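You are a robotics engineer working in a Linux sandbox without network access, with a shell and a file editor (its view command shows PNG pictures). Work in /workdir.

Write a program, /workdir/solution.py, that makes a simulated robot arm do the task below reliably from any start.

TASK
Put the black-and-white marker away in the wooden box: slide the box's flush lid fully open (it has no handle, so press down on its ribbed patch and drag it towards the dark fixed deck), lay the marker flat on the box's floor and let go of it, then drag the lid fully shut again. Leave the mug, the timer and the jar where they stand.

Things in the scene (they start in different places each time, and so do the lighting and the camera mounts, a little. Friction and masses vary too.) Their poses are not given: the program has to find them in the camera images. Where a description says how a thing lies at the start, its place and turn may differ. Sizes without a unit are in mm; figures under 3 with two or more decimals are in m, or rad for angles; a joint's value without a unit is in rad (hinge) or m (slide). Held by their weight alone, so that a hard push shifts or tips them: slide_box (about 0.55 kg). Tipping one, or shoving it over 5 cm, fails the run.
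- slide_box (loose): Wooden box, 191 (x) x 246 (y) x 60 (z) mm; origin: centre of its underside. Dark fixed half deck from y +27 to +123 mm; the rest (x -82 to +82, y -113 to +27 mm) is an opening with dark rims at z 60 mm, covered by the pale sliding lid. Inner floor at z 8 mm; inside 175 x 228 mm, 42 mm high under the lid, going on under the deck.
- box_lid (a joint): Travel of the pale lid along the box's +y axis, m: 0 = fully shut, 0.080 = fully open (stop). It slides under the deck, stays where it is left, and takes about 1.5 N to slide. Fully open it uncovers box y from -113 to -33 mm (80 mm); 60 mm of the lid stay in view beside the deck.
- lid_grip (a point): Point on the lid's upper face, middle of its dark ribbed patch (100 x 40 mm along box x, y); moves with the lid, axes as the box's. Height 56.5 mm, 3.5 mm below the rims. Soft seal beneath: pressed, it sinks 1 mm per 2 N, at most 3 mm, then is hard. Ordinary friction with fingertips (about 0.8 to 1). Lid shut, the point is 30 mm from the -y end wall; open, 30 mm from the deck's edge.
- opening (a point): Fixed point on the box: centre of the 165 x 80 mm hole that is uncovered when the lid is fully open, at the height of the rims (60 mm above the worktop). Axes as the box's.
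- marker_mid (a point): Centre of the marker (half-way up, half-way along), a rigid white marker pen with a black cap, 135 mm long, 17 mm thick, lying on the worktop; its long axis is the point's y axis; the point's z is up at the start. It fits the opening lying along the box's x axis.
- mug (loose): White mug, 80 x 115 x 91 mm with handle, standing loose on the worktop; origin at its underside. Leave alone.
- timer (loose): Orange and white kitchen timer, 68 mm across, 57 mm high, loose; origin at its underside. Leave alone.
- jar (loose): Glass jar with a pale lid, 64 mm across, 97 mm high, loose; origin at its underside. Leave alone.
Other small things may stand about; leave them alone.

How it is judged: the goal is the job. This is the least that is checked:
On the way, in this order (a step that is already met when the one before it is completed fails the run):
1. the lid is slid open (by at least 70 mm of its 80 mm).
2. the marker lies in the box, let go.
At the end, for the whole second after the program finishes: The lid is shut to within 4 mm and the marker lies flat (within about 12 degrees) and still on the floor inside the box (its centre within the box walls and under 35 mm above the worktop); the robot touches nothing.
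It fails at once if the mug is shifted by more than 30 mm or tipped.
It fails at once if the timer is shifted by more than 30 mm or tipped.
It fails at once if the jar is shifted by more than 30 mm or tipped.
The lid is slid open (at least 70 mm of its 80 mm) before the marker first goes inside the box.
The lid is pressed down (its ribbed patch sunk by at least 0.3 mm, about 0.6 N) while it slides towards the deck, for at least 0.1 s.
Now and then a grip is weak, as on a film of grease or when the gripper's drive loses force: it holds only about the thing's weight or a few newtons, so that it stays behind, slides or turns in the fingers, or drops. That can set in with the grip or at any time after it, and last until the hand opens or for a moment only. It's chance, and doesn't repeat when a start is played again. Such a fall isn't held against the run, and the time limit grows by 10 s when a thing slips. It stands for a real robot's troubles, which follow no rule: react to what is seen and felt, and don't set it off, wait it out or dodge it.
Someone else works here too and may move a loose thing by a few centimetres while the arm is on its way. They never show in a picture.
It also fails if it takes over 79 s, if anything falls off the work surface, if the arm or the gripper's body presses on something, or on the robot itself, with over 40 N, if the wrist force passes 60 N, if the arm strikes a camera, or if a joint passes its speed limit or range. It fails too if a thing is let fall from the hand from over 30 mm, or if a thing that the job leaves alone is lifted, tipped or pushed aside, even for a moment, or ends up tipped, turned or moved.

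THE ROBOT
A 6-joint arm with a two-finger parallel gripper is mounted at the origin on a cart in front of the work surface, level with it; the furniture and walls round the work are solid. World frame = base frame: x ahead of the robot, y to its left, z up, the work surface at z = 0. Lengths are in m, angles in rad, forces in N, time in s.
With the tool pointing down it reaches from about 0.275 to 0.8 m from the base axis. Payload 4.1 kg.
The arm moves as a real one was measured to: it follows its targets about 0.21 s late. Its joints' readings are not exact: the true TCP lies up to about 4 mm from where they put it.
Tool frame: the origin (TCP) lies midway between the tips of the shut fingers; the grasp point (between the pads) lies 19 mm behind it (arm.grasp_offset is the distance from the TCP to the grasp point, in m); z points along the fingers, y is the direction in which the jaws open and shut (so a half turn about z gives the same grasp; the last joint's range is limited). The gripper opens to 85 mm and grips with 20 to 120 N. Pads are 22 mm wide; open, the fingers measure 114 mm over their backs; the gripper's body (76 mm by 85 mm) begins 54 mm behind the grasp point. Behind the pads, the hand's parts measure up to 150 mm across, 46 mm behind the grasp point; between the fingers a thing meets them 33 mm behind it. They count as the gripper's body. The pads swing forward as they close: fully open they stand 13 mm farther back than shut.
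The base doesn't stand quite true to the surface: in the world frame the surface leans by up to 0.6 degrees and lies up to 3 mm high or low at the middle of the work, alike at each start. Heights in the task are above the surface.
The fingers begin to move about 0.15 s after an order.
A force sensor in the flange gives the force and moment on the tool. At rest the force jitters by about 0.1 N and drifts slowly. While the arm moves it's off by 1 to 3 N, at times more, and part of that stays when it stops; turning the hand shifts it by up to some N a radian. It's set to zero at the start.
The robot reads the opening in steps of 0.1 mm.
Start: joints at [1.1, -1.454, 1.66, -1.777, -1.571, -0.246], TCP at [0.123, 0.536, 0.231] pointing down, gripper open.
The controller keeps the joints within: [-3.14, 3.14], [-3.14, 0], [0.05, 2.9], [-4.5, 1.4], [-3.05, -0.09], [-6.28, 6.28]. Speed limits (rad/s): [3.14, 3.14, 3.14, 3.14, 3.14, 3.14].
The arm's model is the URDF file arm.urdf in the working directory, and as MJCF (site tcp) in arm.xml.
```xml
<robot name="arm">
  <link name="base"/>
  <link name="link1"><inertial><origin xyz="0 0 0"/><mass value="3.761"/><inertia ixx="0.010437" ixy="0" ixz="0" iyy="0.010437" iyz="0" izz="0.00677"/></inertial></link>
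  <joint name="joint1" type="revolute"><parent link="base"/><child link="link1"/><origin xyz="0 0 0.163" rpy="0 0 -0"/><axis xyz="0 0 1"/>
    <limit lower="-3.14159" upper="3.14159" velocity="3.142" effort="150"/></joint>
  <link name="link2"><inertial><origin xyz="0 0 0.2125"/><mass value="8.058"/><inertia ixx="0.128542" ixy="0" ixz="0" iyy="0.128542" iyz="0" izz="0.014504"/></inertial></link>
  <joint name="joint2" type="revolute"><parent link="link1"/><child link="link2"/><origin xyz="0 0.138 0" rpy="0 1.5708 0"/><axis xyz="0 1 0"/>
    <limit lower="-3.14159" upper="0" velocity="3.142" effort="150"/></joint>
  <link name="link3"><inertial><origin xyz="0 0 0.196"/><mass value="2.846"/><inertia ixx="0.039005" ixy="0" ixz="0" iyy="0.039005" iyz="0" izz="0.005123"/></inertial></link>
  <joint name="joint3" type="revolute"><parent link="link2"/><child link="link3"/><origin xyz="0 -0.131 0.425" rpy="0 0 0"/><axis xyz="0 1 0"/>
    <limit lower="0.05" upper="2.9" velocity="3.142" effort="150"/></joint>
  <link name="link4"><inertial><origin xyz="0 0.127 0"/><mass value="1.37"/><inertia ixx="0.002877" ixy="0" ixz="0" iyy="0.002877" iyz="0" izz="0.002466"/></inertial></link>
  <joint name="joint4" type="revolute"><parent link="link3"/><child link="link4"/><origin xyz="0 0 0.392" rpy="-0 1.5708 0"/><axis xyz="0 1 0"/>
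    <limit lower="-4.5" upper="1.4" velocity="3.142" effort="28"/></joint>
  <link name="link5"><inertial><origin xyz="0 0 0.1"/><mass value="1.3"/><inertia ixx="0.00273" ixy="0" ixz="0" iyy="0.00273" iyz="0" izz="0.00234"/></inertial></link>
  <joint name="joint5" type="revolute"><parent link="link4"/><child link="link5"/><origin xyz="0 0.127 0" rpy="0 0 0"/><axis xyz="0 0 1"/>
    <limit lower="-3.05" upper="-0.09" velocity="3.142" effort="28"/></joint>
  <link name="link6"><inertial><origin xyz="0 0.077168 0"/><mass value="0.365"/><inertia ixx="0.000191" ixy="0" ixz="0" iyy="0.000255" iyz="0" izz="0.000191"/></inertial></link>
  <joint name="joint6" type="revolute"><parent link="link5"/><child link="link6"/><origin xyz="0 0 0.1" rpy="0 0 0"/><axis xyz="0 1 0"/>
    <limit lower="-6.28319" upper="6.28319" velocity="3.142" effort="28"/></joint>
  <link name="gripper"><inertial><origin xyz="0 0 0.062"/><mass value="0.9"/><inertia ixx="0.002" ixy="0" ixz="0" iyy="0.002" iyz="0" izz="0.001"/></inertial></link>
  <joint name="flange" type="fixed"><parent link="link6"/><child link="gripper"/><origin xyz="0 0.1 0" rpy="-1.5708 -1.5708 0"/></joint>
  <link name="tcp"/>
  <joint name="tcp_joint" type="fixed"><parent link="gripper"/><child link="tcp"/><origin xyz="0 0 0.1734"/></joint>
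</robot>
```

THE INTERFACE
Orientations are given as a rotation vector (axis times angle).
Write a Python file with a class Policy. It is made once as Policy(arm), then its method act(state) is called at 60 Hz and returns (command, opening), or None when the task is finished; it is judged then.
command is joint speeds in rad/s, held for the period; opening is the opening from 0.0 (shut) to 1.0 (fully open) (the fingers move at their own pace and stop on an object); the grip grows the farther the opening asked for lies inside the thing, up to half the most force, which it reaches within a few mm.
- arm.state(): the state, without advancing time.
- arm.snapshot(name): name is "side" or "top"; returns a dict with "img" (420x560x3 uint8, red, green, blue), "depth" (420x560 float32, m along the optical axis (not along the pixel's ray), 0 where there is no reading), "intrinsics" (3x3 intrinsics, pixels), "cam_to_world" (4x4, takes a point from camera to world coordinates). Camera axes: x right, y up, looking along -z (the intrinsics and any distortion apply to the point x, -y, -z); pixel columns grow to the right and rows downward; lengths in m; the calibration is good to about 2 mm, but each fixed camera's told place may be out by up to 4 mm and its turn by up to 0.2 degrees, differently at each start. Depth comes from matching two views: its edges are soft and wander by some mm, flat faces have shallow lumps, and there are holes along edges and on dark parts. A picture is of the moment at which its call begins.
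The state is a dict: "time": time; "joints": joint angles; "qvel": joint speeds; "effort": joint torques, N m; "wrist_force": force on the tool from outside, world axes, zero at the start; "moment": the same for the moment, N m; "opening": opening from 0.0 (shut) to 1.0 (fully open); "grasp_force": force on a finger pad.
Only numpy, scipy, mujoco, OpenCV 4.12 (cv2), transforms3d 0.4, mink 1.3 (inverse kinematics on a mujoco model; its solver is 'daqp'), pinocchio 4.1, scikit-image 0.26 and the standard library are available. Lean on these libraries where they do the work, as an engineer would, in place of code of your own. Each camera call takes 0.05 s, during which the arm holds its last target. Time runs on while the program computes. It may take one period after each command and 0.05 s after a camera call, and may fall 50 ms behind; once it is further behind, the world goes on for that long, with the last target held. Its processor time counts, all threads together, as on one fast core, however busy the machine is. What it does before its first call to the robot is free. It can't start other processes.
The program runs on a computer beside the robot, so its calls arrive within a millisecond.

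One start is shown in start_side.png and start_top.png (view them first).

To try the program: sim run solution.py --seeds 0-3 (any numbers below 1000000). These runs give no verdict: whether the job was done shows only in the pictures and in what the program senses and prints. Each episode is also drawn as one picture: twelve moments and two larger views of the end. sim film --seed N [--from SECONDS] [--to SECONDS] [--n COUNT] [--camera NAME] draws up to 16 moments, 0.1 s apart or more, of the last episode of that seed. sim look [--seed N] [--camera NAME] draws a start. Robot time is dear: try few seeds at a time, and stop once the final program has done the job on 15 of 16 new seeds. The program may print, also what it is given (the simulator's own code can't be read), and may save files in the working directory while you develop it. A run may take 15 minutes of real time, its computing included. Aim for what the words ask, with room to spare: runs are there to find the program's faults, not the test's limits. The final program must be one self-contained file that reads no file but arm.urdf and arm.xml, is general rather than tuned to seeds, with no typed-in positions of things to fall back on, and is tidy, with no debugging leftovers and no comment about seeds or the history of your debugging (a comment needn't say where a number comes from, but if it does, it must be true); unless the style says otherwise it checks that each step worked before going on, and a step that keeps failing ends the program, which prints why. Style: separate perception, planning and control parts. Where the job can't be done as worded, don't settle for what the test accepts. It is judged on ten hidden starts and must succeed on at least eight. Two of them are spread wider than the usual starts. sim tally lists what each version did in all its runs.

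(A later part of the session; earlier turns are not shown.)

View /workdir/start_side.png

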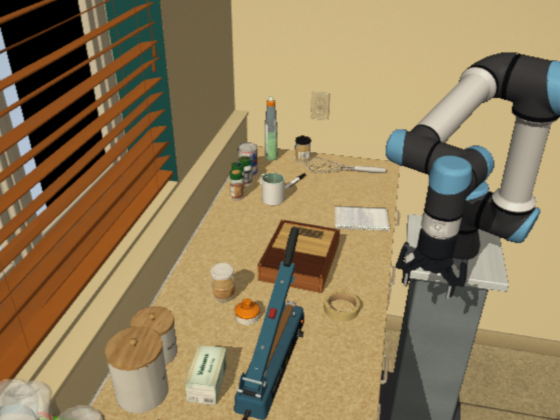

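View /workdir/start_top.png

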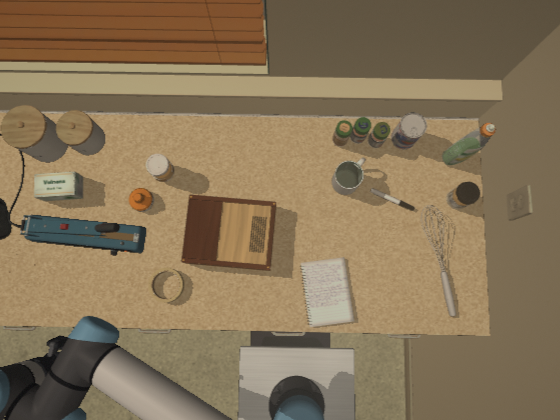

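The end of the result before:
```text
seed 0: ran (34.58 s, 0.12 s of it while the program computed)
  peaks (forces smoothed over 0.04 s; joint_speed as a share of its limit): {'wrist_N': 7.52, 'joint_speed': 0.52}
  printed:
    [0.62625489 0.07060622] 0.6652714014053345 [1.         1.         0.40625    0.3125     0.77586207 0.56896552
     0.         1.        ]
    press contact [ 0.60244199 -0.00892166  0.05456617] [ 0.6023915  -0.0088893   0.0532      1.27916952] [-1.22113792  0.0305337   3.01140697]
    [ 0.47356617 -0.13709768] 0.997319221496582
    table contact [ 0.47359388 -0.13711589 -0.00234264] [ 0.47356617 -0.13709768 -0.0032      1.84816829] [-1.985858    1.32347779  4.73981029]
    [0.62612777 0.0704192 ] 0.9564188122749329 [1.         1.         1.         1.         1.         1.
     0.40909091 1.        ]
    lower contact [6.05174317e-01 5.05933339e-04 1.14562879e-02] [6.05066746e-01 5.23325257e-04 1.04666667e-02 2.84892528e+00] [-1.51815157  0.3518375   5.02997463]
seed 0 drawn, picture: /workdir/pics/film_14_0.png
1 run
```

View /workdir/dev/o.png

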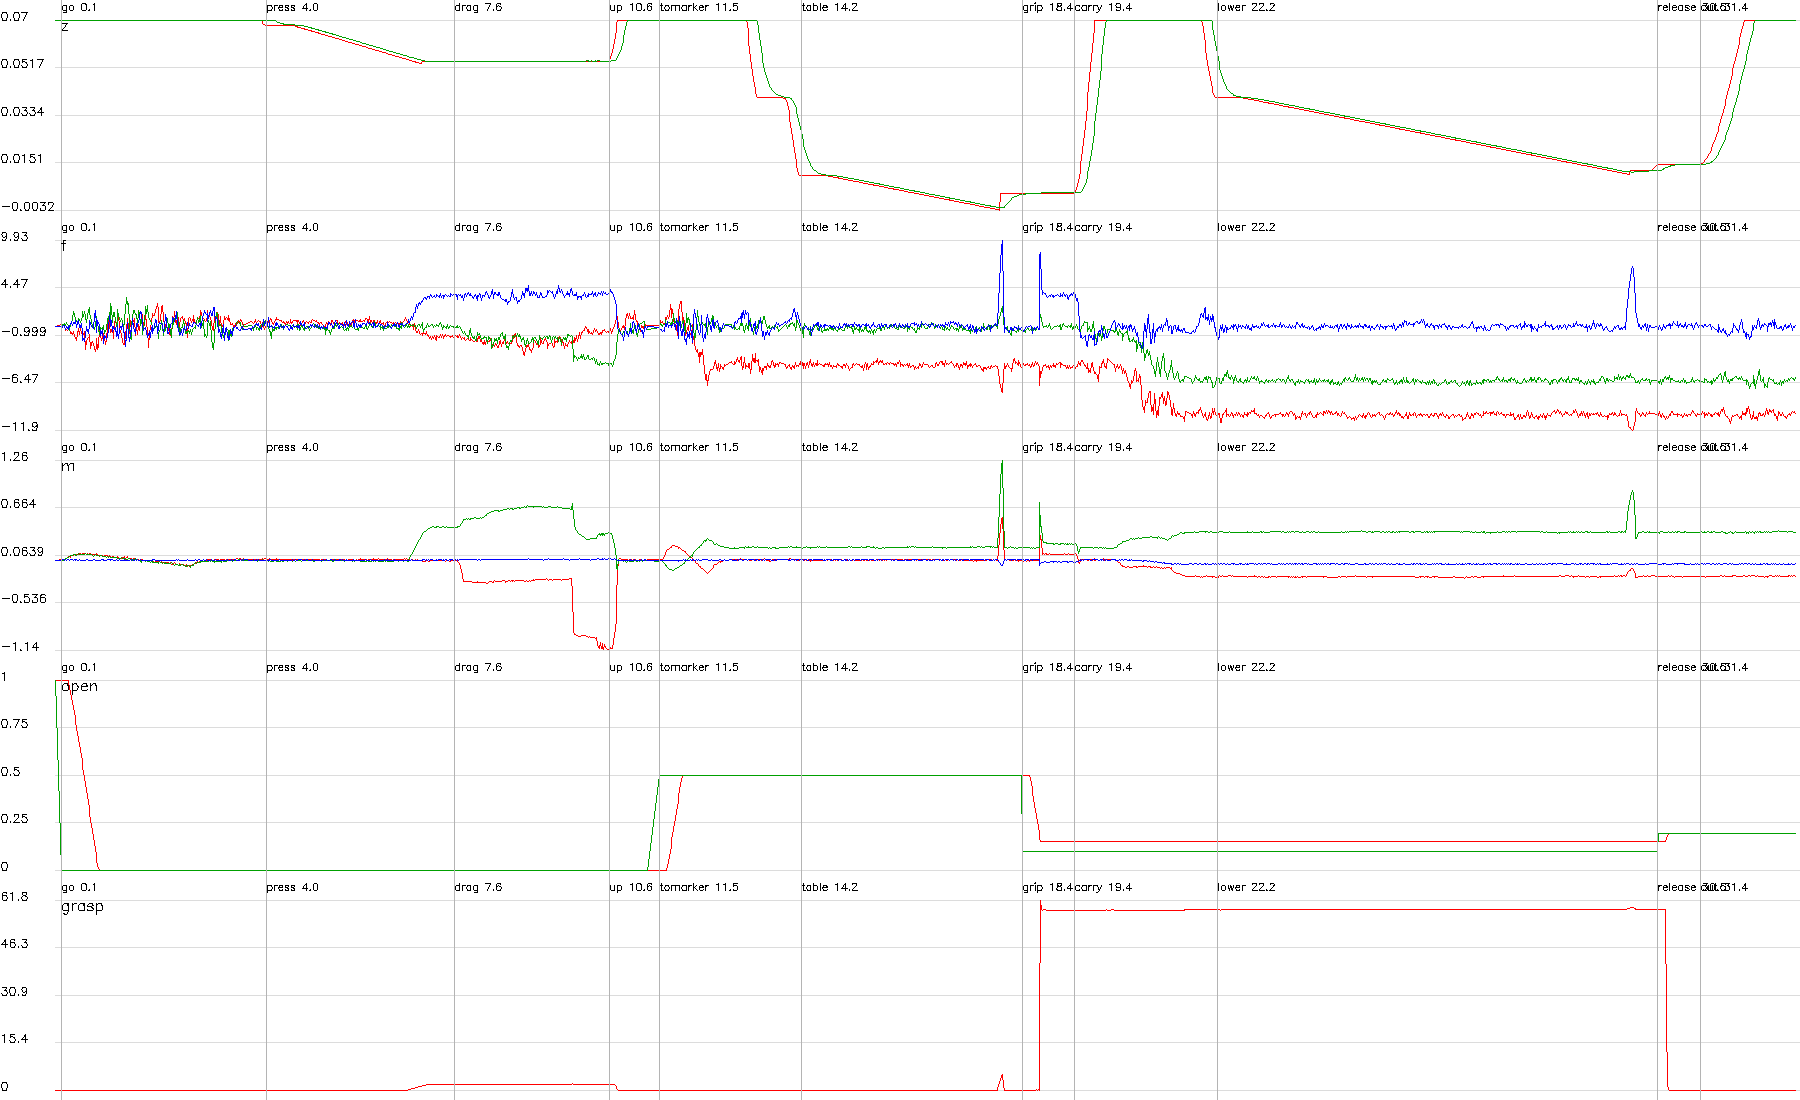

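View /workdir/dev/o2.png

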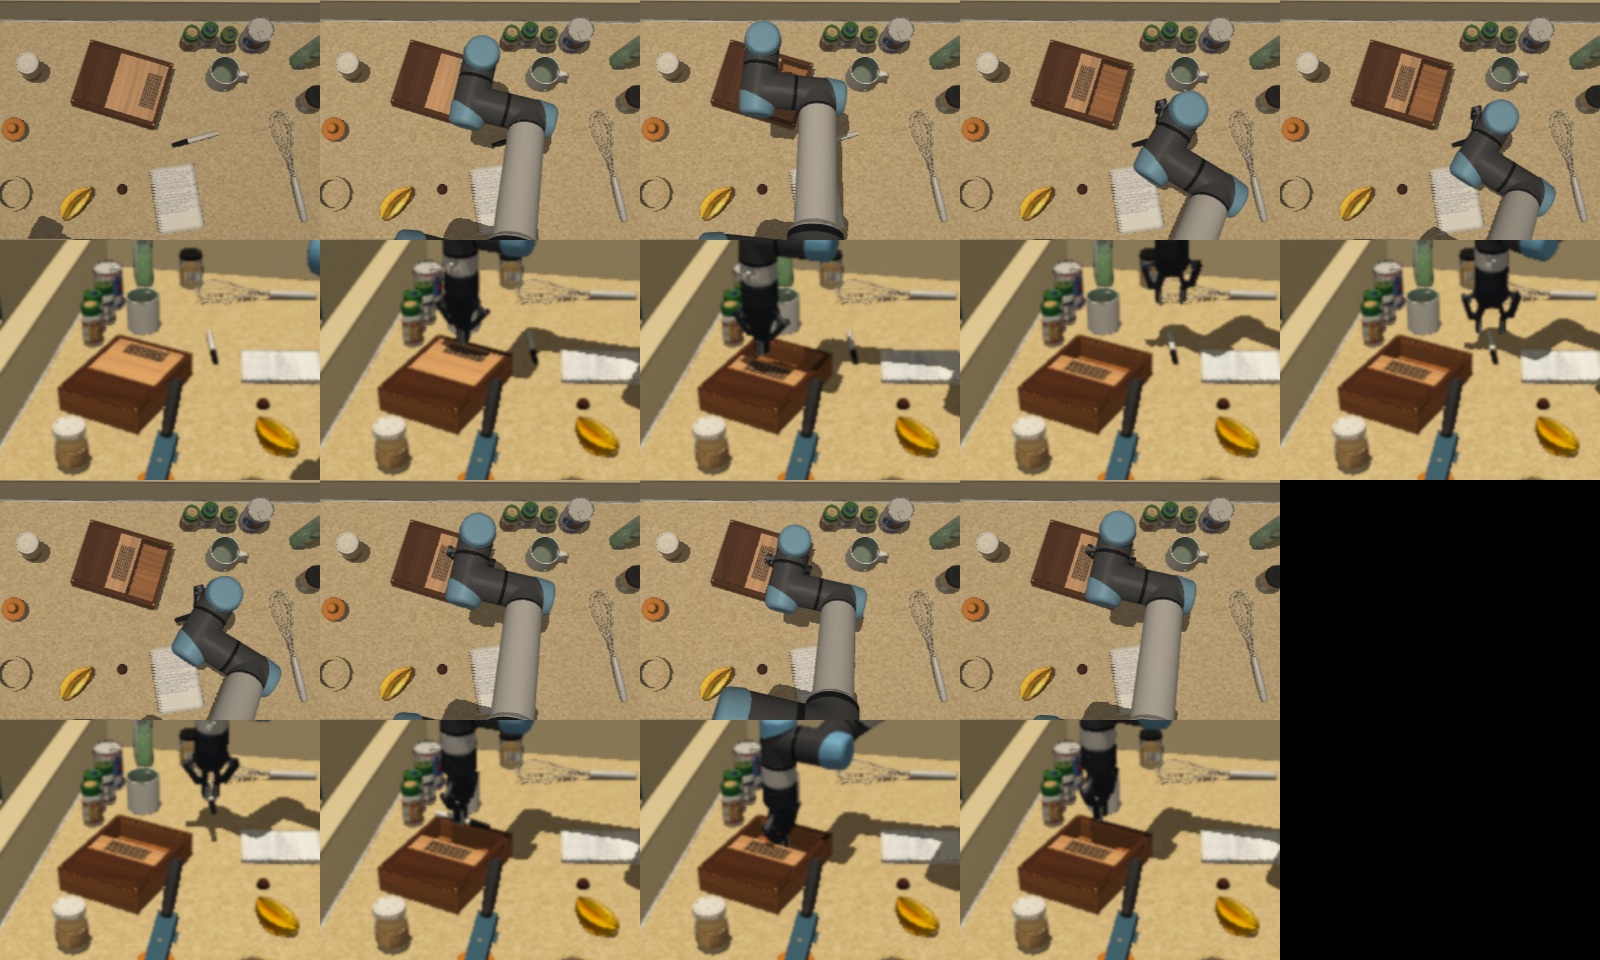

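```bash
cd /workdir; cat > solution.py <<'E'
"""Put the marker away in the wooden box with the sliding lid.

The file has four parts:
  perception  finds the box, its lid, the marker and the obstacles in the camera images;
  planning    turns those into grasps, travel heights and places to look from;
  control     moves the arm, with force guards, one 60 Hz period at a time;
  task        runs the steps, checks each one and repeats it if it didn't work.
Lengths are in m, angles in rad, forces in N and times in s.
"""
from collections import deque
from dataclasses import dataclass
from pathlib import Path

import cv2
import mink
import mujoco
import numpy as np
from scipy.optimize import least_squares
from scipy.spatial import cKDTree
from scipy.spatial.transform import Rotation

cv2.setNumThreads(1)

# The box, in its own frame. Its pose is kept at the height of the rims.
BOX_HALF_X, BOX_HALF_Y = 0.0955, 0.123
RIM_Z, LID_Z, FLOOR_Z = 0.060, 0.0565, 0.008
HOLE_HALF_X, HOLE_START_Y, DECK_EDGE_Y = 0.082, -0.113, 0.027
LID_TRAVEL = 0.080
HOLE_MID_Y = HOLE_START_Y + LID_TRAVEL / 2
PATCH_SHUT_Y, PATCH_WIDTH = -0.083, 0.040
SEAL_STIFFNESS = 2000.0

# The marker. Its x axis points from the cap to the white end.
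MARKER_HALF, MARKER_RADIUS, CAP_LENGTH = 0.0675, 0.0085, 0.046

# The hand.
STROKE = 0.085
FLANGE_TO_TCP = 0.1734


def wrap(angle, period=2 * np.pi):
    return (angle + period / 2) % period - period / 2


def frame(x, y, z=0.0, yaw=0.0, pitch=0.0):
    """4x4 pose, turned about z and then about its own y axis."""
    pose = np.eye(4)
    pose[:3, :3] = Rotation.from_euler("ZY", [yaw, pitch]).as_matrix()
    pose[:3, 3] = x, y, z
    return pose


def yaw_of(pose):
    return np.arctan2(pose[1, 0], pose[0, 0])


def to_world(pose, points):
    return np.asarray(points) @ pose[:3, :3].T + pose[:3, 3]


def to_local(pose, points):
    return (np.asarray(points) - pose[:3, 3]) @ pose[:3, :3]


def marker_ends(marker):
    return to_world(marker, [[-MARKER_HALF, 0, 0], [MARKER_HALF, 0, 0]])


def distance_to_segment(points, start, end):
    line = end - start
    share = np.clip((points - start) @ line / max(line @ line, 1e-12), 0, 1)
    return np.linalg.norm(points - start - share[..., None] * line, axis=-1)


# ======================================================================================
# Perception
# ======================================================================================

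RED, GREEN, BLUE = range(3)
BLACK_LEVEL = 8.0  # added to the pixel values, so that noise in dark parts isn't taken for contrast


class View:
    """One snapshot, with the geometry to read it at points in the world."""

    def __init__(self, snapshot, shift=(0.0, 0.0, 0.0)):
        self.image = snapshot["img"].astype(np.float32) + BLACK_LEVEL
        self.log_image = np.log(self.image)
        depth, camera = snapshot["depth"], np.array(snapshot["cam_to_world"])
        camera[:3, 3] += shift
        pinhole = snapshot["intrinsics"] @ np.diag([1.0, -1.0, -1.0])
        self.eye = camera[:3, 3]
        self.projection = pinhole @ np.linalg.inv(camera)[:3]
        rows, cols = np.indices(depth.shape, dtype=np.float32)
        pixels = np.dstack([cols * depth, rows * depth, depth])
        self.points = cv2.transform(pixels, np.c_[camera[:3, :3] @ np.linalg.inv(pinhole), self.eye])
        self.valid = depth > 0

    def sample(self, image, points):
        """The image's values at an (n, m, 3) array of world points."""
        uvw = points @ self.projection[:, :3].T + self.projection[:, 3]
        return cv2.remap(image, (uvw[..., :2] / uvw[..., 2:]).astype(np.float32), None, cv2.INTER_LINEAR)

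    def rectify(self, image, pose, half, step):
        """The image on the pose's xy plane: columns along x, rows along y, `half` cells each way."""
        cells = np.array([[step, 0, -half * step], [0, step, -half * step], [0, 0, 0], [0, 0, 1]])
        return cv2.warpPerspective(image, self.projection @ pose @ cells, (2 * half + 1,) * 2,
                                   flags=cv2.INTER_LINEAR | cv2.WARP_INVERSE_MAP)

    def clear(self, pose, margin=0.04):
        """1 for the pixels in which nothing stands more than `margin` before the pose's xy plane."""
        before = self.valid & (self.points @ pose[:3, 2] > pose[:3, 3] @ pose[:3, 2] + margin)
        holes = cv2.morphologyEx((~self.valid).astype(np.uint8), cv2.MORPH_OPEN, np.ones((9, 9)))
        return 1.0 - cv2.dilate(before.astype(np.uint8) | holes, np.ones((5, 5))).astype(np.float32)

    def at_height(self, points, height):
        """Where the rays through the points cross the given height."""
        rays = points - self.eye
        return self.eye + rays * (height - self.eye[2]) / rays[..., 2:]


@dataclass
class Edge:
    """A straight dark-to-bright edge of a thing, parallel to the thing's x or y axis."""
    axis: int          # the axis that crosses the edge
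    at: float          # where it crosses
    span: tuple        # the edge's extent along the other axis
    bright: int        # +1 or -1: the side that is brighter
    channel: int       # the colour in which it shows best
    contrast: float    # the step in log brightness that counts as a full match
    drop: float = 0.0  # height of a dark upright face under the edge, facing the bright side

    def apparent(self, eye):
        """`at`, as it appears in the thing's xy plane from an eye given in the thing's frame."""
        facing = max(self.bright * (eye[self.axis] - self.at), 0.0)
        return self.at + self.bright * facing * self.drop / (eye[2] + self.drop)


def box_edges(lid):
    """The box's edges for a lid that is open by `lid`: four round the lid, then the outline."""
    recess, lid_span = RIM_Z - LID_Z, (HOLE_START_Y + lid + 0.008, DECK_EDGE_Y - 0.005)
    long_side, short_side = (-0.115, 0.115), (-0.088, 0.088)
    return [Edge(1, DECK_EDGE_Y, (-0.076, 0.0), -1, GREEN, 0.5, recess),
            Edge(1, DECK_EDGE_Y, (0.0, 0.076), -1, GREEN, 0.5, recess),
            Edge(0, -HOLE_HALF_X, lid_span, 1, GREEN, 0.5, recess),
            Edge(0, HOLE_HALF_X, lid_span, -1, GREEN, 0.5, recess),
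            Edge(0, -BOX_HALF_X, long_side, -1, GREEN, 0.5, RIM_Z),
            Edge(0, BOX_HALF_X, long_side, 1, GREEN, 0.5, RIM_Z),
            Edge(1, -BOX_HALF_Y, short_side, -1, GREEN, 0.5, RIM_Z),
            Edge(1, BOX_HALF_Y, short_side, 1, GREEN, 0.5, RIM_Z)]


def barrel_edges(start):
    """The white end of the marker and both sides of its barrel from x = `start` on."""
    end = MARKER_HALF - 0.005
    middle = (start + end) / 2
    return [Edge(0, MARKER_HALF, (-0.003, 0.003), -1, BLUE, 0.2)] + [
        Edge(1, side * 0.006, span, -side, BLUE, 0.2)
        for side in (-1, 1) for span in ((start, middle), (middle, end))]


def marker_edges():
    joint = CAP_LENGTH - MARKER_HALF
    cap = (0.005 - MARKER_HALF, joint - 0.004)
    return barrel_edges(joint + 0.005) + [
        Edge(0, joint, (-0.003, 0.003), 1, BLUE, 1.0),
        Edge(0, -MARKER_HALF, (-0.003, 0.003), -1, RED, 0.6),
        Edge(1, -MARKER_RADIUS, cap, -1, RED, 0.6),
        Edge(1, MARKER_RADIUS, cap, 1, RED, 0.6)]


def search_edges(view, clear, edges, guess, reach, turns, step=0.003):
    """Best match of the edges within `reach` of the guess, in its plane: (pose, score up to 1)."""
    moves = int(reach / step)
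    size = 2 * moves + 1
    layers = np.dstack([view.log_image, clear])
    best_pose, best_score = guess, -1.0
    for turn in turns:
        pose = guess @ frame(0, 0, 0, turn)
        eye = to_local(pose, view.eye)
        half = moves + 4 + int(max(max(abs(e.apparent(eye)), *map(abs, e.span)) for e in edges) / step)
        *colours, seen = cv2.split(view.rectify(layers, pose, half, step))
        total, integrals = 0.0, {}
        for edge in edges:
            kind = (edge.axis, edge.bright, edge.channel, edge.contrast)
            if kind not in integrals:
                kernel = np.float32([[-1, 0, 0, 1]]) * edge.bright / edge.contrast
                rise = cv2.filter2D(colours[edge.channel], -1, kernel.T if edge.axis else kernel)
                integrals[kind] = cv2.integral(np.clip(rise, -1, 1) * seen, sdepth=cv2.CV_32F)
            sums = integrals[kind] if edge.axis else integrals[kind].T
            row = half - moves + int(np.ceil(edge.apparent(eye) / step))
            first, last = (half - moves + round(end / step) for end in edge.span)
            strip = sums[row + 1:row + 1 + size] - sums[row:row + size]
            match = (strip[:, last + 1:last + 1 + size] - strip[:, first:first + size]) / (last + 1 - first)
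            total = total + (match if edge.axis else match.T)
        _, score, _, (col, row) = cv2.minMaxLoc(total / len(edges))
        if score > best_score:
            best_pose, best_score = pose @ frame((col - moves) * step, (row - moves) * step), score
    return best_pose, best_score


def measure_edge(view, clear, edge, pose, reach=0.007):
    """Points in the pose's plane at which the edge is really seen, and at how many it could be."""
    along = np.linspace(*edge.span, max(3, round((edge.span[1] - edge.span[0]) / 0.004)))
    across = edge.apparent(to_local(pose, view.eye)) + edge.bright * np.arange(-reach, reach + 1e-6, 0.001)
    grid = np.zeros((len(along), len(across), 3))
    grid[..., edge.axis], grid[..., 1 - edge.axis] = across[None], along[:, None]
    world = to_world(pose, grid)
    visible = view.sample(clear, world).min(axis=1) > 0.5
    profile = np.maximum(view.sample(view.image, world)[..., edge.channel], BLACK_LEVEL)
    rise = np.diff(profile, axis=1)
    peak = cv2.blur(rise, (3, 1)).argmax(axis=1)
    weight = np.maximum(rise, 0) * (np.abs(np.arange(rise.shape[1]) - peak[:, None]) <= 3)
    dark = profile[np.arange(len(along)), np.maximum(peak - 3, 0)]
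    good = visible & (np.log1p(weight.sum(axis=1) / dark) > 0.5 * edge.contrast)
    found = grid[good, 0]
    found[:, edge.axis] = weight[good] @ (across[1:] + across[:-1]) / 2 / weight[good].sum(axis=1)
    return found, int(visible.sum())


def refine_edges(view, clear, edges, pose):
    """Fit a roughly known pose to the edges, to a fraction of a pixel."""
    for _ in range(2):
        eye = to_local(pose, view.eye)
        found = [measure_edge(view, clear, edge, pose)[0] for edge in edges]

        def misfits(move):
            moved = frame(move[0], move[1], 0, move[2])
            gaps = [to_local(moved, points)[:, e.axis] - e.apparent(eye) for e, points in zip(edges, found)]
            return np.concatenate([*gaps, move * [0.03, 0.03, 0.002]])

        move = least_squares(misfits, np.zeros(3), loss="soft_l1", f_scale=0.001, x_scale=[1, 1, 10], max_nfev=15).x
        pose = pose @ frame(move[0], move[1], 0, move[2])
    return pose


def contradicts(view, edges, pose):
    """Whether the edges that are in view, across either axis, lie elsewhere than the pose puts them."""
    clear, eye = view.clear(pose), to_local(pose, view.eye)
    visible, fitting = np.zeros(2), np.zeros(2)
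    for edge in edges:
        found, count = measure_edge(view, clear, edge, pose)
        visible[edge.axis] += count
        fitting[edge.axis] += np.sum(np.abs(found[:, edge.axis] - edge.apparent(eye)) < 0.004)
    return bool(np.any((visible >= 8) & (fitting < 0.45 * visible)))


def turns_within(limit_degrees, step_degrees):
    return np.radians(np.arange(-limit_degrees, limit_degrees + 0.1, step_degrees))


def find_box(view, guess=None, lid=0.0):
    """The box's pose, near the guess or anywhere in reach; None if it isn't clearly seen."""
    if guess is None:
        guess, reach, turns = frame(0.5, 0.0, RIM_Z), 0.42, turns_within(180, 4)
    else:
        reach, turns = 0.09, turns_within(32, 4)
    clear, edges = view.clear(guess), box_edges(lid)
    box, score = search_edges(view, clear, edges, guess, reach, turns, step=0.004)
    return refine_edges(view, clear, edges, box) if score > 0.6 else None


def measure_lid(view, box):
    """How far the lid is open, from where its patch is darker than the wood on either side."""
    step = 0.0005
    ys = np.arange(PATCH_SHUT_Y - 0.034, PATCH_SHUT_Y + LID_TRAVEL + 0.034, step)

    def band(xs):
        grid = np.dstack([*np.meshgrid(xs, ys), np.full((len(ys), len(xs)), LID_Z - RIM_Z)])
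        return np.log(view.sample(view.image, to_world(box, grid))[..., GREEN].mean(axis=1) + 1.0)

    beside = np.linspace(0.056, 0.076, 8)
    darker = band(np.r_[-beside, beside]) - band(np.linspace(-0.045, 0.045, 40))
    flank = -np.ones(round(0.007 / step))
    response = np.correlate(np.clip(darker, -0.1, 0.6), np.r_[flank, np.ones(round(PATCH_WIDTH / step)), flank], "same")
    return ys[response.argmax()] - PATCH_SHUT_Y


def side_camera_shift(side, box, lid):
    """The shift of the side camera that makes it see the box where the top camera does."""
    clear, edges = side.clear(box), box_edges(lid)[:4]
    seen, score = search_edges(side, clear, edges, box, 0.03, [0.0])
    return box[:3, 3] - refine_edges(side, clear, edges, seen)[:3, 3] if score > 0.45 else np.zeros(3)


def find_marker(view, box):
    """The marker's pose and what it lies on ("worktop", "floor" or "top" of the box), or (None, None)."""
    clear, edges = view.clear(box), marker_edges()
    area = frame(*box[:2, 3], (MARKER_RADIUS + RIM_Z) / 2)
    rough, _ = search_edges(view, clear, edges, area, 0.6, turns_within(180, 6))
    ends = to_local(box, view.at_height(marker_ends(rough), RIM_Z))
    if np.all((np.abs(ends[:, 0]) < HOLE_HALF_X + 0.004) & (np.abs(ends[:, 1] - HOLE_MID_Y) < LID_TRAVEL / 2 + 0.004)):
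        support, height = "floor", FLOOR_Z
    elif np.all(np.abs(ends.mean(axis=0)[:2]) < [BOX_HALF_X, BOX_HALF_Y]):
        support, height = "top", LID_Z
    else:
        support, height = "worktop", 0.0
    guess = frame(*view.at_height(rough[:3, 3], height + MARKER_RADIUS), yaw_of(rough))
    marker, score = search_edges(view, clear, edges, guess, 0.012, turns_within(8, 2))
    return (refine_edges(view, clear, edges, marker), support) if score > 0.78 else (None, None)


def marker_moved(top, side, marker):
    """Whether either camera shows that the marker under the hand has left its pose."""
    edges = marker_edges()
    seen, score = search_edges(side, side.clear(marker), edges, marker, 0.06, turns_within(40, 5))
    if score > 0.6:
        gaps = to_local(marker, marker_ends(seen)) - [[-MARKER_HALF, 0, 0], [MARKER_HALF, 0, 0]]
        return bool(np.abs(gaps).max() > 0.014)
    return contradicts(top, edges, marker)


def find_held_marker(side, expected):
    """The pose of the marker between the pads, from its white end; None if that isn't where it can be.

    The pads leave it free only to slide and turn in the upright plane through `expected`.
    If something hides the white end from the camera, `expected` is returned.
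    """
    upright = expected.copy()
    facing = np.sign(to_local(expected, side.eye)[1])
    upright[:3, 1], upright[:3, 2] = -facing * expected[:3, 2], facing * expected[:3, 1]
    clear, edges = side.clear(upright, margin=0.12), barrel_edges(0.028)
    if side.sample(clear, to_world(upright, [[[x, 0, 0] for x in (0.03, 0.05, 0.07)]])).min() < 0.5:
        return expected
    for reach, limit in ((0.015, 12), (0.045, 80)):
        marker, score = search_edges(side, clear, edges, upright, reach, turns_within(limit, 4))
        if score > 0.85:
            marker = refine_edges(side, clear, edges, marker)
            if abs(to_local(marker, expected[:3, 3])[1]) < 0.015:
                return marker
    return None


def find_obstacles(view, arm_points):
    """Points on all that stands on or round the worktop, with z as the height above the worktop."""
    steady = cv2.erode(view.valid.astype(np.uint8), np.ones((2, 2))) > 0
    points = view.points[::2, ::2][steady[::2, ::2]].astype(float)
    points = points[(points[:, 0] > 0.0) & (points[:, 2] > -0.03) & (np.hypot(*points[:, :2].T) < 1.1)]
    flat = points[(points[:, 2] < 0.025) & (points[:, 0] > 0.25)]
    for _ in range(3):
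        basis = np.c_[flat[:, :2], np.ones(len(flat))]
        plane = np.linalg.lstsq(basis, flat[:, 2], rcond=None)[0]
        flat = flat[np.abs(basis @ plane - flat[:, 2]) < 0.008]
    points[:, 2] -= points[:, :2] @ plane[:2] + plane[2]
    points = points[points[:, 2] > 0.018]
    return points[cKDTree(arm_points).query(points)[0] > 0.12]


# ======================================================================================
# Planning
# ======================================================================================
# A hand pose is (x, y, z, yaw, pitch) of the TCP. At pitch 0 the fingers point down and
# the jaws move along the y axis of frame(x, y, z, yaw).

POINT_DOWN = np.diag([1.0, -1.0, -1.0, 1.0])
LINK_RADIUS = 0.075


class Kinematics:
    """One configuration of the arm's model, which can be stepped towards hand poses."""

    def __init__(self):
        beside = Path(globals().get("__file__", "arm.xml")).with_name("arm.xml")
        model = mujoco.MjModel.from_xml_path(str(beside) if beside.exists() else "arm.xml")
        self.configuration = mink.Configuration(model)
        self.task = mink.FrameTask("tcp", "site", position_cost=1.0, orientation_cost=0.5)
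        self.limits = [mink.ConfigurationLimit(model),
                       mink.VelocityLimit(model, {model.joint(i).name: 2.4 for i in range(model.njnt)})]

    def set(self, joints):
        self.configuration.update(np.asarray(joints, dtype=float))

    def hand(self):
        return self.configuration.get_transform_frame_to_world("tcp", "site").as_matrix() @ POINT_DOWN

    def step_towards(self, pose, period):
        """Advance by one period; returns the joint speeds."""
        self.task.set_target(mink.SE3.from_matrix(frame(*pose) @ POINT_DOWN))
        speeds = mink.solve_ik(self.configuration, [self.task], period, "daqp", damping=1e-8, limits=self.limits)
        self.configuration.integrate_inplace(speeds, period)
        return speeds

    def skeleton(self):
        """Points along the middle of the links, from the shoulder to the TCP."""
        data = self.configuration.data
        upper_arm = data.body("link2")
        elbow = upper_arm.xpos + upper_arm.xmat.reshape(3, 3)[:, 2] * self.configuration.model.body("link3").pos[2]
        corners = np.array([*data.xpos[1:3], elbow, *data.xpos[3:], data.site("tcp").xpos])
        return np.concatenate([np.linspace(a, b, 2 + int(np.linalg.norm(b - a) / 0.04))
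                               for a, b in zip(corners, corners[1:])])


class Lookouts:
    """Places at which the hand can wait while the top camera looks past the arm."""

    HEIGHT = 0.16

    def __init__(self):
        arm = Kinematics()
        arm.set([0.0, -1.5, 1.7, -1.8, -np.pi / 2, 0.0])
        self.places = []
        for radius in np.arange(0.34, 0.63, 0.04):
            for bearing in turns_within(65, 5):
                place = np.array([radius * np.cos(bearing), radius * np.sin(bearing), self.HEIGHT])
                for _ in range(40):
                    if np.abs(arm.step_towards([*place, bearing, 0.0], 0.1)).max() < 0.01:
                        break
                self.places.append((place, arm.skeleton()))

    def choose(self, eye, targets, obstacles, here, onward):
        """The place on the shortest way from `here` to `onward` that leaves the targets in view."""
        tree = cKDTree(obstacles)

        def cost(entry):
            place, skeleton = entry
            gaps = np.array([distance_to_segment(skeleton, eye, target).min() for target in targets])
            way = np.linalg.norm(place[:2] - here[:2]) + 1.5 * np.linalg.norm(place[:2] - onward[:2])
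            return way + 20 * np.maximum(LINK_RADIUS - gaps, 0).sum()

        for place, skeleton in sorted(self.places, key=cost):
            room = tree.query(skeleton)[0]
            if room[-1] > 0.06 and room[:-3].min() > LINK_RADIUS + 0.04:
                return place
        return None


def box_outline(box):
    return to_world(box, [[x, y, 0] for x in (-BOX_HALF_X, 0, BOX_HALF_X) for y in (-BOX_HALF_Y, 0, BOX_HALF_Y)])


def over_box(box, x, y, z, turn=0.0):
    """Hand pose at (x, y) of the box and height z, turned by `turn` from the box's axes."""
    return np.array([*to_world(box, [x, y, 0])[:2], z, yaw_of(box) + turn, 0.0])


def travel_height(obstacles, start, goal):
    """Height at which the hand, and a marker in it, clear all that stands along a straight way."""
    distance = distance_to_segment(obstacles[:, :2], start[:2], goal[:2])
    needed = np.where(distance < 0.10, obstacles[:, 2] + 0.035, obstacles[:, 2] - 0.06)[distance < 0.16]
    return max(np.sort(needed)[-3] if len(needed) >= 3 else 0.0, 0.04)


def tip_setback(width):
    """How far the fingertips stand behind the TCP at an opening; the pads swing on an arc."""
    return 0.0572 - np.sqrt(0.0575 ** 2 - (width / 2 - 0.0055) ** 2)


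def hand_clearance(obstacles, hand, width):
    """Sideways gap between the obstacles and the hand, coming down to the 4x4 pose `hand`."""
    points = to_local(hand, obstacles)
    gap = 0.1
    # The hand as a stack of blocks: height above the tips, half size along x, half size along y.
    for height, half_x, half_y in ((0.0, 0.012, width / 2 + 0.015), (0.032, 0.020, width / 2 + 0.036),
                                   (0.066, 0.038, 0.066 + width / 10)):
        outside = np.abs(points[points[:, 2] > height, :2]) - [half_x, half_y]
        gaps = np.linalg.norm(np.maximum(outside, 0), axis=1) + np.minimum(outside.max(axis=1), 0)
        gap = min(gap, np.sort(gaps)[1] if len(gaps) > 1 else gap)
    return gap


@dataclass
class Grasp:
    shift: float      # along the marker, from its middle
    width: float      # opening on the way down
    clearance: float


def plan_grasp(obstacles, marker, tried):
    """The grasp that is nearest the marker's middle and widest, of those that have room."""
    obstacles = obstacles[np.linalg.norm(obstacles[:, :2] - marker[:2, 3], axis=1) < 0.2]
    own = (distance_to_segment(obstacles, *marker_ends(marker)) < 0.018)
    obstacles = obstacles[~own]
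    grasps = [Grasp(shift, width, hand_clearance(obstacles, marker @ frame(shift, 0, -0.008), width))
              for shift in (0.0, 0.012, -0.008, 0.024, -0.035, 0.036, 0.048) for width in (0.052, 0.042, 0.032)]
    return max(grasps, key=lambda g: 10 * min(g.clearance, 0.012) - abs(g.shift) + g.width
               - 0.03 * sum(abs(g.shift - t.shift) < 0.01 and g.width >= t.width for t in tried))


# ======================================================================================
# Control
# ======================================================================================

PERIOD = 1 / 60


class StepFailed(Exception):
    """A step didn't do what it should; it may be tried again."""


@dataclass
class Contact:
    height: float       # of the TCP
    force: np.ndarray
    moment: np.ndarray


class Hand:
    """Cartesian control of the hand. Its motions are generators of (joint speeds, opening)."""

    def __init__(self):
        self.target, self.actual = Kinematics(), Kinematics()
        self.wrenches = deque(maxlen=20)
        self.state = self.position = self.pose = self.first_yaw = None
        self.opening = 1.0
        self.carrying = False

    def sense(self, state):
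        self.state = state
        self.actual.set(state["joints"])
        hand = self.actual.hand()
        self.position = hand[:3, 3]
        self.wrenches.append(np.r_[state["wrist_force"], state["moment"]])
        if self.pose is None:
            self.target.set(state["joints"])
            self.first_yaw = yaw_of(hand)
            self.pose = np.r_[self.position, self.first_yaw, 0.0]

    @property
    def width(self):
        return self.state["opening"] * STROKE

    def wrench(self, periods):
        """Force and moment, averaged over the last periods."""
        return np.mean(list(self.wrenches)[-periods:], axis=0)

    def step(self, pose):
        self.pose = np.array(pose, dtype=float)
        yield self.target.step_towards(self.pose, PERIOD), self.opening
        if self.carrying and self.width < 0.009:
            self.carrying = False
            raise StepFailed("the marker slipped out of the fingers")

    def hold(self, duration):
        for _ in range(round(duration / PERIOD)):
            yield from self.step(self.pose)

    def settle(self, tolerance=0.001):
        """Wait until the arm has caught up with its target."""
        for _ in range(90):
            if np.linalg.norm(self.position - self.pose[:3]) < tolerance and np.abs(self.state["qvel"]).max() < 0.05:
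                return
            yield from self.step(self.pose)
        raise StepFailed("the arm didn't reach its target")

    def go_to_height(self, height):
        yield from self.step([*self.pose[:2], height, *self.pose[3:]])

    def move(self, goal, speed=0.3):
        """Move in a straight line, and back off if the hand runs into something."""
        start, change = self.pose, np.asarray(goal) - self.pose
        distance, turn = np.linalg.norm(change[:3]), np.abs(change[3:]).max()
        periods = round(max(distance / speed, np.sqrt(distance / 0.4), turn / 1.2, np.sqrt(turn / 2.0)) / PERIOD)
        for share in np.arange(1, periods + 1) / max(periods, 1):
            yield from self.step(start + change * share ** 2 * (3 - 2 * share))
            if np.linalg.norm((self.wrench(2) - self.wrenches[0])[:3]) > 14.0:
                back = self.position - 0.008 * change[:3] / max(distance, 1e-6)
                yield from self.step([*back, *self.pose[3:]])
                yield from self.hold(0.4)
                raise StepFailed("the hand ran into something")

    def move_to_height(self, height, speed=0.2):
        yield from self.move([*self.pose[:2], height, *self.pose[3:]], speed)

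    def nearest_yaw(self, yaw):
        """Of the yaws that give the same grasp, the nearest that keeps the last joint well in range."""
        yaw = self.pose[3] + wrap(yaw - self.pose[3], np.pi)
        return yaw - np.pi * np.trunc((yaw - self.first_yaw) / np.pi)

    def travel(self, goal, height):
        """Go up to at least `height`, across, and down to the goal."""
        height = max(height, goal[2])
        if height > self.pose[2]:
            yield from self.move_to_height(height)
        yield from self.move([*goal[:2], height, self.nearest_yaw(goal[3]), goal[4]])
        yield from self.move_to_height(goal[2])
        yield from self.settle()

    def tare(self):
        """The sensor's offset, with the hand free and at rest."""
        yield from self.settle()
        yield from self.hold(0.15)
        return self.wrench(9)

    def probe(self, zero, threshold, stages):
        """Go down through (height, speed) stages until something pushes back; None if nothing does."""
        for height, speed in stages:
            while self.pose[2] > height:
                yield from self.go_to_height(self.pose[2] - speed * PERIOD)
                felt = self.wrench(2) - zero
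                if felt[2] > threshold or np.linalg.norm(felt[:2]) > 3 * threshold:
                    contact = Contact(self.position[2], felt[:3], felt[3:])
                    yield from self.go_to_height(contact.height)
                    return contact
        return None

    def drag(self, goal, zero, speed=0.045):
        """Slide to the goal's x and y, keeping the force on the surface between 3.3 and 5.5 N."""
        start = self.pose[:2]
        periods = round(max(np.linalg.norm(goal[:2] - start) / speed, 0.6) / PERIOD)
        for share in np.minimum(np.arange(1, periods + 25) / periods, 1.0):
            force = (self.wrench(6) - zero)[:3]
            if np.linalg.norm(force) > 18.0:
                raise StepFailed("the lid is stuck")
            rise = np.clip(force[2] - np.clip(force[2], 3.3, 5.5), -1.5, 4.0) * 0.0008 * PERIOD
            along = start + (goal[:2] - start) * share ** 2 * (3 - 2 * share)
            yield from self.step([*along, self.pose[2] + rise, *self.pose[3:]])

    def set_width(self, width):
        """Order an opening and wait until the fingers have got there or stopped."""
        self.opening = width / STROKE
        widths = deque(maxlen=6)
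        for period in range(90):
            widths.append(self.width)
            if abs(self.width - width) < 0.0005 or (period > 18 and np.ptp(widths) < 0.0002):
                return
            yield from self.step(self.pose)


# ======================================================================================
# Task
# ======================================================================================

ATTEMPTS = 4
PRESS_FORCE = 4.3
LID_OVERTRAVEL = 0.005  # the fingertips slip by this much once the lid is at its stop
LID_TOLERANCE = 0.0025
GRASP_HEIGHT = 0.0035   # of the fingertips: a shallow grasp, or the knuckles won't pass the rims
KNUCKLE_HEIGHT = 0.048  # above the TCP, where the fingers would meet the rims


class GiveUp(Exception):
    """The job can't be finished."""


class Policy:
    def __init__(self, arm):
        self.arm = arm
        self.hand = Hand()
        self.lookouts = Lookouts()
        self.eye = self.side_shift = self.obstacles = None
        self.box = self.marker = self.support = None
        self.lid = 0.0
        self.worktop_z = None   # as felt by the hand
        self.outdated = False   # whether the hand has done anything since the last look
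        self.lost_over_hole = False
        self.failed_grasps = []
        self.job = self.run()

    def act(self, state):
        self.hand.sense(state)
        return next(self.job, None)

    def say(self, message):
        print(f"{self.hand.state['time']:5.1f} s: {message}")

    # ---- sequence

    def run(self):
        try:
            self.observe()
            if self.marker is None:
                raise GiveUp("the marker isn't to be seen")
            yield from self.achieve("open the lid", self.lid_is_open, lambda: self.slide_lid(LID_TRAVEL))
            yield from self.achieve("lay the marker in the box", self.marker_is_inside, self.stow_marker)
            yield from self.achieve("shut the lid", self.lid_is_shut, lambda: self.slide_lid(0.0))
            self.say("done: the marker is in the box and the lid is shut")
        except (GiveUp, StepFailed) as reason:
            self.say(f"giving up: {reason}")

    def achieve(self, name, is_done, action):
        """Act and look, until the look shows that the step is done."""
        for _ in range(ATTEMPTS):
            try:
                yield from action()
            except StepFailed as reason:
                self.say(f"{name}: {reason}")
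            yield from self.look()
            if is_done():
                self.say(f"{name}: done")
                return
            self.say(f"{name}: not done yet")
        raise GiveUp(f"couldn't {name} in {ATTEMPTS} tries")

    def lid_is_open(self):
        return self.lid > LID_TRAVEL - LID_TOLERANCE

    def lid_is_shut(self):
        return self.lid < LID_TOLERANCE

    def marker_is_inside(self):
        """A marker that went into the box may have rolled out of sight under the lid."""
        return self.support == "floor" or (self.marker is None and self.lost_over_hole)

    # ---- looking

    def top_view(self):
        return View(self.arm.snapshot("top"))

    def side_view(self):
        return View(self.arm.snapshot("side"), self.side_shift)

    def observe(self):
        """Update all that is known of the scene from the top camera."""
        top = self.top_view()
        box = find_box(top, self.box, self.lid)
        if box is None:
            raise GiveUp("the box isn't to be seen")
        self.eye, self.box, self.lid = top.eye, box, measure_lid(top, box)
        self.marker, self.support = find_marker(top, box)
        obstacles = find_obstacles(top, self.hand.actual.skeleton())
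        if self.obstacles is None:
            self.side_shift = side_camera_shift(View(self.arm.snapshot("side")), box, self.lid)
        else:
            hidden = top.sample(top.points[..., 2], self.obstacles[None])[0] > self.obstacles[:, 2] + 0.1
            obstacles = np.r_[obstacles, self.obstacles[hidden]]
        self.obstacles = obstacles

    def look(self):
        """Take the arm out of the top camera's way and observe."""
        targets, onward = box_outline(self.box), self.box[:3, 3]
        if self.marker is not None and self.support != "floor" and not self.lost_over_hole:
            onward = self.marker[:3, 3]
            targets = np.r_[targets, to_world(self.marker, [[x, y, 0] for x in (-0.09, 0, 0.09) for y in (-0.04, 0.04)])]
        place = self.lookouts.choose(self.eye, targets, self.obstacles, self.hand.position, onward)
        if place is None:
            raise GiveUp("there is no room to move the arm out of the camera's way")
        yield from self.travel([*place, self.hand.pose[3], 0.0])
        self.observe()

    def travel(self, goal):
        yield from self.hand.travel(goal, travel_height(self.obstacles, self.hand.pose, goal))

    def hover_over_box(self, pose_for_box):
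        """Go to pose_for_box(), and make sure from there that the box is still in its place."""
        for _ in range(ATTEMPTS):
            yield from self.travel(pose_for_box())
            top = self.top_view()
            if not contradicts(top, box_edges(self.lid), self.box):
                return
            self.say("the box has been moved")
            box = find_box(top, self.box, self.lid)
            if box is None:
                yield from self.look()
            else:
                self.box = box
        raise StepFailed("the box isn't where it was seen")

    # ---- the lid

    def slide_lid(self, opening):
        """Press the shut fingertips on the ribbed patch and drag the lid against one of its stops."""
        hand = self.hand
        overtravel = LID_OVERTRAVEL if opening > self.lid else -LID_OVERTRAVEL
        lid_z, doubt = (LID_Z, 0.014) if self.worktop_z is None else (self.worktop_z + LID_Z, 0.006)

        def over_patch(lid):
            return over_box(self.box, 0.0, PATCH_SHUT_Y + lid - overtravel / 2, lid_z + 0.02, np.pi / 2)

        hand.opening = 0.0
        yield from self.hover_over_box(lambda: over_patch(self.lid))
        yield from hand.move_to_height(lid_z + doubt)
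        zero = yield from hand.tare()
        contact = yield from hand.probe(zero, 2.0, [(lid_z - doubt - 0.004, 0.010)])
        if contact is None:
            raise StepFailed("no lid was felt under the fingers")
        yield from hand.hold(0.3)
        pressed = (hand.wrench(6) - zero)[2]
        if not 0.8 < pressed < 6.0:
            raise StepFailed("what is under the fingers doesn't give like the lid")
        lid_z = hand.position[2] + pressed / SEAL_STIFFNESS
        self.worktop_z = lid_z - LID_Z
        yield from hand.go_to_height(lid_z - PRESS_FORCE / SEAL_STIFFNESS)
        yield from hand.hold(0.25)
        yield from hand.drag(over_patch(opening + overtravel), zero)
        self.lid = opening
        yield from hand.move_to_height(lid_z + 0.012, speed=0.04)

    # ---- the marker

    def stow_marker(self):
        if not self.lid_is_open():
            yield from self.slide_lid(LID_TRAVEL)
            return
        if self.marker is None:
            raise GiveUp("the marker isn't to be seen any more")
        self.lost_over_hole = False
        in_hand = yield from self.pick_marker()
        try:
            yield from self.place_marker(in_hand)
        except StepFailed:
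            if self.hand.carrying:
                yield from self.put_marker_back(in_hand)
            else:
                self.lost_over_hole = self.hand_is_over_hole()
            raise
        self.lost_over_hole = True

    def hand_is_over_hole(self):
        x, y, _ = to_local(self.box, self.hand.position)
        return abs(x) < HOLE_HALF_X and abs(y - HOLE_MID_Y) < LID_TRAVEL / 2 + 0.02

    def pick_marker(self):
        """Grasp the marker with the very tips of the pads; returns its pose in the hand's frame."""
        hand = self.hand
        grasp = plan_grasp(self.obstacles, self.marker, self.failed_grasps)
        if grasp.clearance < -0.003:
            raise GiveUp("there is no room for the fingers round the marker")
        surface = self.worktop_z + self.marker[2, 3] - MARKER_RADIUS
        hand.opening = grasp.width / STROKE
        yield from self.travel([*to_world(self.marker, [grasp.shift, 0, 0])[:2], surface + 0.04, yaw_of(self.marker), 0.0])
        if marker_moved(self.top_view(), self.side_view(), self.marker):
            raise StepFailed("the marker has been moved")

        touching = surface - tip_setback(grasp.width)
        yield from hand.move_to_height(touching + 0.023)
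        zero = yield from hand.tare()
        contact = yield from hand.probe(zero, 2.0, [(touching + 0.004, 0.014), (touching - 0.008, 0.006)])
        if contact is None or contact.height > touching + 0.006:
            self.failed_grasps.append(grasp)
            raise StepFailed("the fingers didn't get down beside the marker")
        surface = contact.height + tip_setback(grasp.width)
        yield from hand.go_to_height(surface + GRASP_HEIGHT)
        yield from hand.settle()
        yield from self.grip(grasp)
        in_hand = np.linalg.inv(frame(*hand.pose)) @ self.marker
        in_hand[1:3, 3] = 0.0, MARKER_RADIUS - GRASP_HEIGHT
        return in_hand

    def grip(self, grasp):
        hand = self.hand
        for _ in range(2):
            yield from hand.set_width(0.004)
            gripped = 0.010 < hand.width < 0.021
            if gripped and hand.state["grasp_force"] > 15.0:
                hand.carrying = True
                return
            yield from hand.set_width(grasp.width)
            if not gripped:
                self.failed_grasps.append(grasp)
                raise StepFailed("the fingers didn't close on the marker")
            self.say("the grip is weak; gripping again")
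        raise StepFailed("the grip stays weak")

    def place_marker(self, in_hand):
        hand = self.hand
        hover_z = self.worktop_z + RIM_Z + 0.018

        def over_hole():
            """The hand pose that has the marker over the middle of the hole."""
            pose = over_box(self.box, 0.0, HOLE_MID_Y, hover_z)
            pose[3] = hand.nearest_yaw(pose[3])
            pose[:2] = to_world(frame(*pose), [-in_hand[0, 3], 0, 0])[:2]
            return pose

        yield from self.hover_over_box(over_hole)
        marker = find_held_marker(self.side_view(), frame(*hand.pose) @ in_hand)
        if marker is None:
            raise StepFailed("the marker has shifted in the fingers")
        seen = np.linalg.inv(frame(*hand.pose)) @ marker
        slope = np.arcsin(seen[2, 0] * np.sign(seen[0, 0]))
        in_hand[:] = frame(seen[0, 3], 0, in_hand[2, 3] + seen[0, 3] * np.tan(slope), 0, -slope) @ frame(0, 0, 0, yaw_of(seen))
        if abs(slope) > np.radians(10):
            raise StepFailed("the marker has turned in the fingers")
        yield from hand.move(over_hole())
        yield from self.lower_into_box()
        yield from self.let_go()
        yield from hand.move_to_height(hover_z, speed=0.12)

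    def lower_into_box(self):
        """Lower the marker to the floor. If a finger meets a rim, step away from it and go on."""
        hand = self.hand
        landing = self.worktop_z + FLOOR_Z + GRASP_HEIGHT
        zero = yield from hand.tare()
        stages = [(landing + 0.020, 0.03), (landing + 0.004, 0.010), (landing - 0.008, 0.005)]
        for _ in range(6):
            contact = yield from hand.probe(zero, 3.0, stages)
            if contact is None:
                raise StepFailed("no floor was felt under the marker")
            yield from hand.hold(0.1)
            felt = (hand.wrench(6) - zero).reshape(2, 3) @ frame(*hand.pose)[:3, :3]
            (_, sideways, upward), (roll, _, _) = felt
            side = (roll - (FLANGE_TO_TCP - KNUCKLE_HEIGHT) * sideways) / max(upward, 1.0)
            gap = contact.height - landing
            if gap > 0.03:
                raise StepFailed("the marker doesn't pass the opening")
            if gap < 0.001 or abs(side) < 0.018:
                return
            away = -np.sign(side) * np.clip(0.6 * gap, 0.0015, 0.005)
            yield from hand.step([*to_world(frame(*hand.pose), [0, away, 0.001]), *hand.pose[3:]])
            yield from hand.hold(0.35)
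            stages = stages[-2:]
        raise StepFailed("the fingers keep meeting the rims")

    def let_go(self):
        """Open by a little at a time while rising: between the rims there is no room for more."""
        hand = self.hand
        hand.carrying = False
        width, height = hand.width, hand.position[2]
        yield from hand.go_to_height(height + 0.001)
        yield from hand.set_width(width + 0.0025)
        yield from hand.hold(0.2)
        yield from hand.move_to_height(height + 0.016, speed=0.04)
        hand.opening = (width + 0.008) / STROKE

    def put_marker_back(self, in_hand):
        """Lay the marker down, level, where it was picked up, so that it can be grasped anew."""
        hand = self.hand
        pitch = np.clip(np.arcsin(in_hand[2, 0] * np.sign(in_hand[0, 0])), -0.9, 0.9)
        surface = self.worktop_z + self.marker[2, 3] - MARKER_RADIUS
        goal = [*self.marker[:2, 3], surface + 0.04, yaw_of(self.marker), 0.0]
        goal[4] = pitch
        yield from self.travel(goal)
        zero = yield from hand.tare()
        yield from hand.probe(zero, 3.0, [(surface + 0.012, 0.015), (surface - 0.004, 0.007)])
        hand.carrying = False
        yield from hand.set_width(0.032)
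E
cat > dev/dbg.py <<'E'
import pickle,os,zlib
__file__='/workdir/solution.py'
exec(open('/workdir/solution.py').read())
_P=Policy
class Rec:
    def __init__(s,arm,p): s.arm,s.p=arm,p
    def snapshot(s,n):
        r=s.arm.snapshot(n); h=s.p.hand
        s.p.snaps.append((n,h.state['time'],s.p.where(),r,h.pose.copy(),h.state['joints'])); return r
class Policy(_P):
    def __init__(s,arm):
        s.snaps=[];s.log=[];s.out=None
        super().__init__(Rec(arm,s))
    def where(s):
        g=s.job;n=[]
        while g is not None and hasattr(g,'gi_code'):
            n.append(g.gi_code.co_name)
            try: g=g.gi_yieldfrom
            except Exception: break
        n=[x for x in n if x not in('run','achieve','step','go_to_height','move','hold','settle','move_to_height','travel','stow_marker')]
        return n[-1] if n else ''
    def observe(s):
        super().observe()
        f=lambda m:None if m is None else (m[:2,3]*1000).round(1).tolist()+[round(float(np.degrees(yaw_of(m))),1)]
        s.say(f'   box {f(s.box)} lid {s.lid*1000:.1f} marker {f(s.marker)} {s.support} hand {s.hand.pose[:3].round(2)}'+(f' inbox {(to_local(s.box,s.marker[:3,3])*1000).round(0)}' if s.support=='floor' else '')+(f' shift {(s.side_shift*1000).round(1)}' if len(s.log)<1 else ''))
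    def act(s,st):
        r=super().act(st);h=s.hand
        s.log.append((s.where(),st['time'],h.pose.copy(),h.position.copy(),st['wrist_force'],st['moment'],st['opening'],st['grasp_force'],h.opening))
        if s.out is None:
            s.out='/workdir/dev/runs/%08x.pkl'%zlib.crc32(s.snaps[0][3]['cam_to_world'].tobytes());print(s.out);s.f=open(s.out,'wb');s.a=s.b=0
        if r is None or len(s.log)%30==0:
            pickle.dump((s.log[s.a:],s.snaps[s.b:]),s.f);s.f.flush();s.a,s.b=len(s.log),len(s.snaps)
        return r
_pg=plan_grasp
def plan_grasp(*a):
    g=_pg(*a);print('        ',g);return g
_fh=find_held_marker
def find_held_marker(side,e):
    m=_fh(side,e);print('         held',None if m is None else ((to_local(e,m[:3,3])*1000).round(1),np.degrees(np.arcsin(m[2,0])).round(1)));return m
_pr=Hand.probe
def probe(s,zero,t,stages):
    c=yield from _pr(s,zero,t,stages)
    if c: print(f'         contact z {c.height*1000:.1f} end {stages[-1][0]*1000:.1f} F',(c.force@frame(*s.pose)[:3,:3]).round(1),'M',(c.moment@frame(*s.pose)[:3,:3]).round(2))
    return c
Hand.probe=probe
E
mkdir -p dev/runs
cat > dev/t2.py <<'E'
import sys,pickle,time;sys.path.insert(0,'.')
from solution import *
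t=time.time();L=Lookouts();print(time.time()-t);K=Kinematics()
for i in range(12):
    d=pickle.load(open(f'dev/g{i}.pkl','rb'));K.set(d['state']['joints'])
    t=time.process_time();v=View(d['top'][0]);b=find_box(v);lid=measure_lid(v,b);m,sup=find_marker(v,b);o=find_obstacles(v,K.skeleton())
    sh=side_camera_shift(View(d['side'][0]),b,lid)
    tg=np.r_[box_outline(b),to_world(m, [[x, y, 0] for x in (-0.09, 0, 0.09) for y in (-0.04, 0.04)])]
    sv=View(d['side'][1],sh);ms,sc=search_edges(sv,sv.clear(m),marker_edges(),m,.06,turns_within(40,5))
    print(i,round(lid*1000,1),sup,(sh*1000).round(1),plan_grasp(o,m,[]),round(travel_height(o,K.hand()[:3,3],over_box(b,0,-.083,0)),3),round(travel_height(o,m[:3,3],over_box(b,0,-.073,0)),3),m[:2,3].round(2),L.choose(v.eye,tg,o,b[:3,3],m[:3,3]).round(2),round(sc,2),(to_local(m,ms[:3,3])*1000).round(),round(time.process_time()-t,2))
log,sn=pickle.load(open('dev/e1.pkl','rb'))
v=View(sn['start']['top']);b=find_box(v);m,_=find_marker(v,b);sh=side_camera_shift(View(sn['start']['side']),b,0)
print([ (k,contradicts(View(sn[k]['top']),box_edges(l),b),contradicts(View(sn[k]['top']),box_edges(l),b@frame(.015,0)),contradicts(View(sn[k]['top']),box_edges(l),b@frame(0,.015))) for k,l in(('hover',0),('opened',.08),('over',.08))],measure_lid(View(sn['m40']['top']),b))
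T,S=View(sn['m40']['top']),View(sn['m40']['side'],sh)
print(search_edges(S,S.clear(m),marker_edges(),m,.06,turns_within(40,5))[1],[marker_moved(T,S,m@frame(*x)) for x in((0,0),(.025,0),(0,.025))])
for a in(0,np.pi):
  e=sn['over']['T']@frame(0,0,.005,a);h=find_held_marker(View(sn['over']['side'],sh),e);print(None if h is None else (to_local(e,h[:3,3]),h[2,0]))
E
python dev/t2.py
```

```text
0.27338218688964844
0 0.5 worktop [  7.8 -12.8   0. ] Grasp(shift=0.0, width=0.052, clearance=np.float64(0.06986312827833724)) 0.102 0.101 [ 0.47 -0.14] [0.27 0.47 0.16] 0.87 [9. 0. 0.] 1.72
1 0.0 worktop [-0.4  7.7  0. ] Grasp(shift=0.0, width=0.052, clearance=np.float64(0.08180616590253312)) 0.102 0.101 [ 0.45 -0.23] [0.41 0.29 0.16] 0.85 [12. -0.  0.] 1.57
Traceback (most recent call last):
  File "/workdir/dev/t2.py", line 10, in <module>
    print(i,round(lid*1000,1),sup,(sh*1000).round(1),plan_grasp(o,m,[]),round(travel_height(o,K.hand()[:3,3],over_box(b,0,-.083,0)),3),round(travel_height(o,m[:3,3],over_box(b,0,-.073,0)),3),m[:2,3].round(2),L.choose(v.eye,tg,o,b[:3,3],m[:3,3]).round(2),round(sc,2),(to_local(m,ms[:3,3])*1000).round(),round(time.process_time()-t,2))
                                                                                                                                                                                                                ^^^^^^^^^^^^^^^^^^^^^^^^^^^^^^^^^^^^^^^^^^
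AttributeError: 'NoneType' object has no attribute 'round'
```

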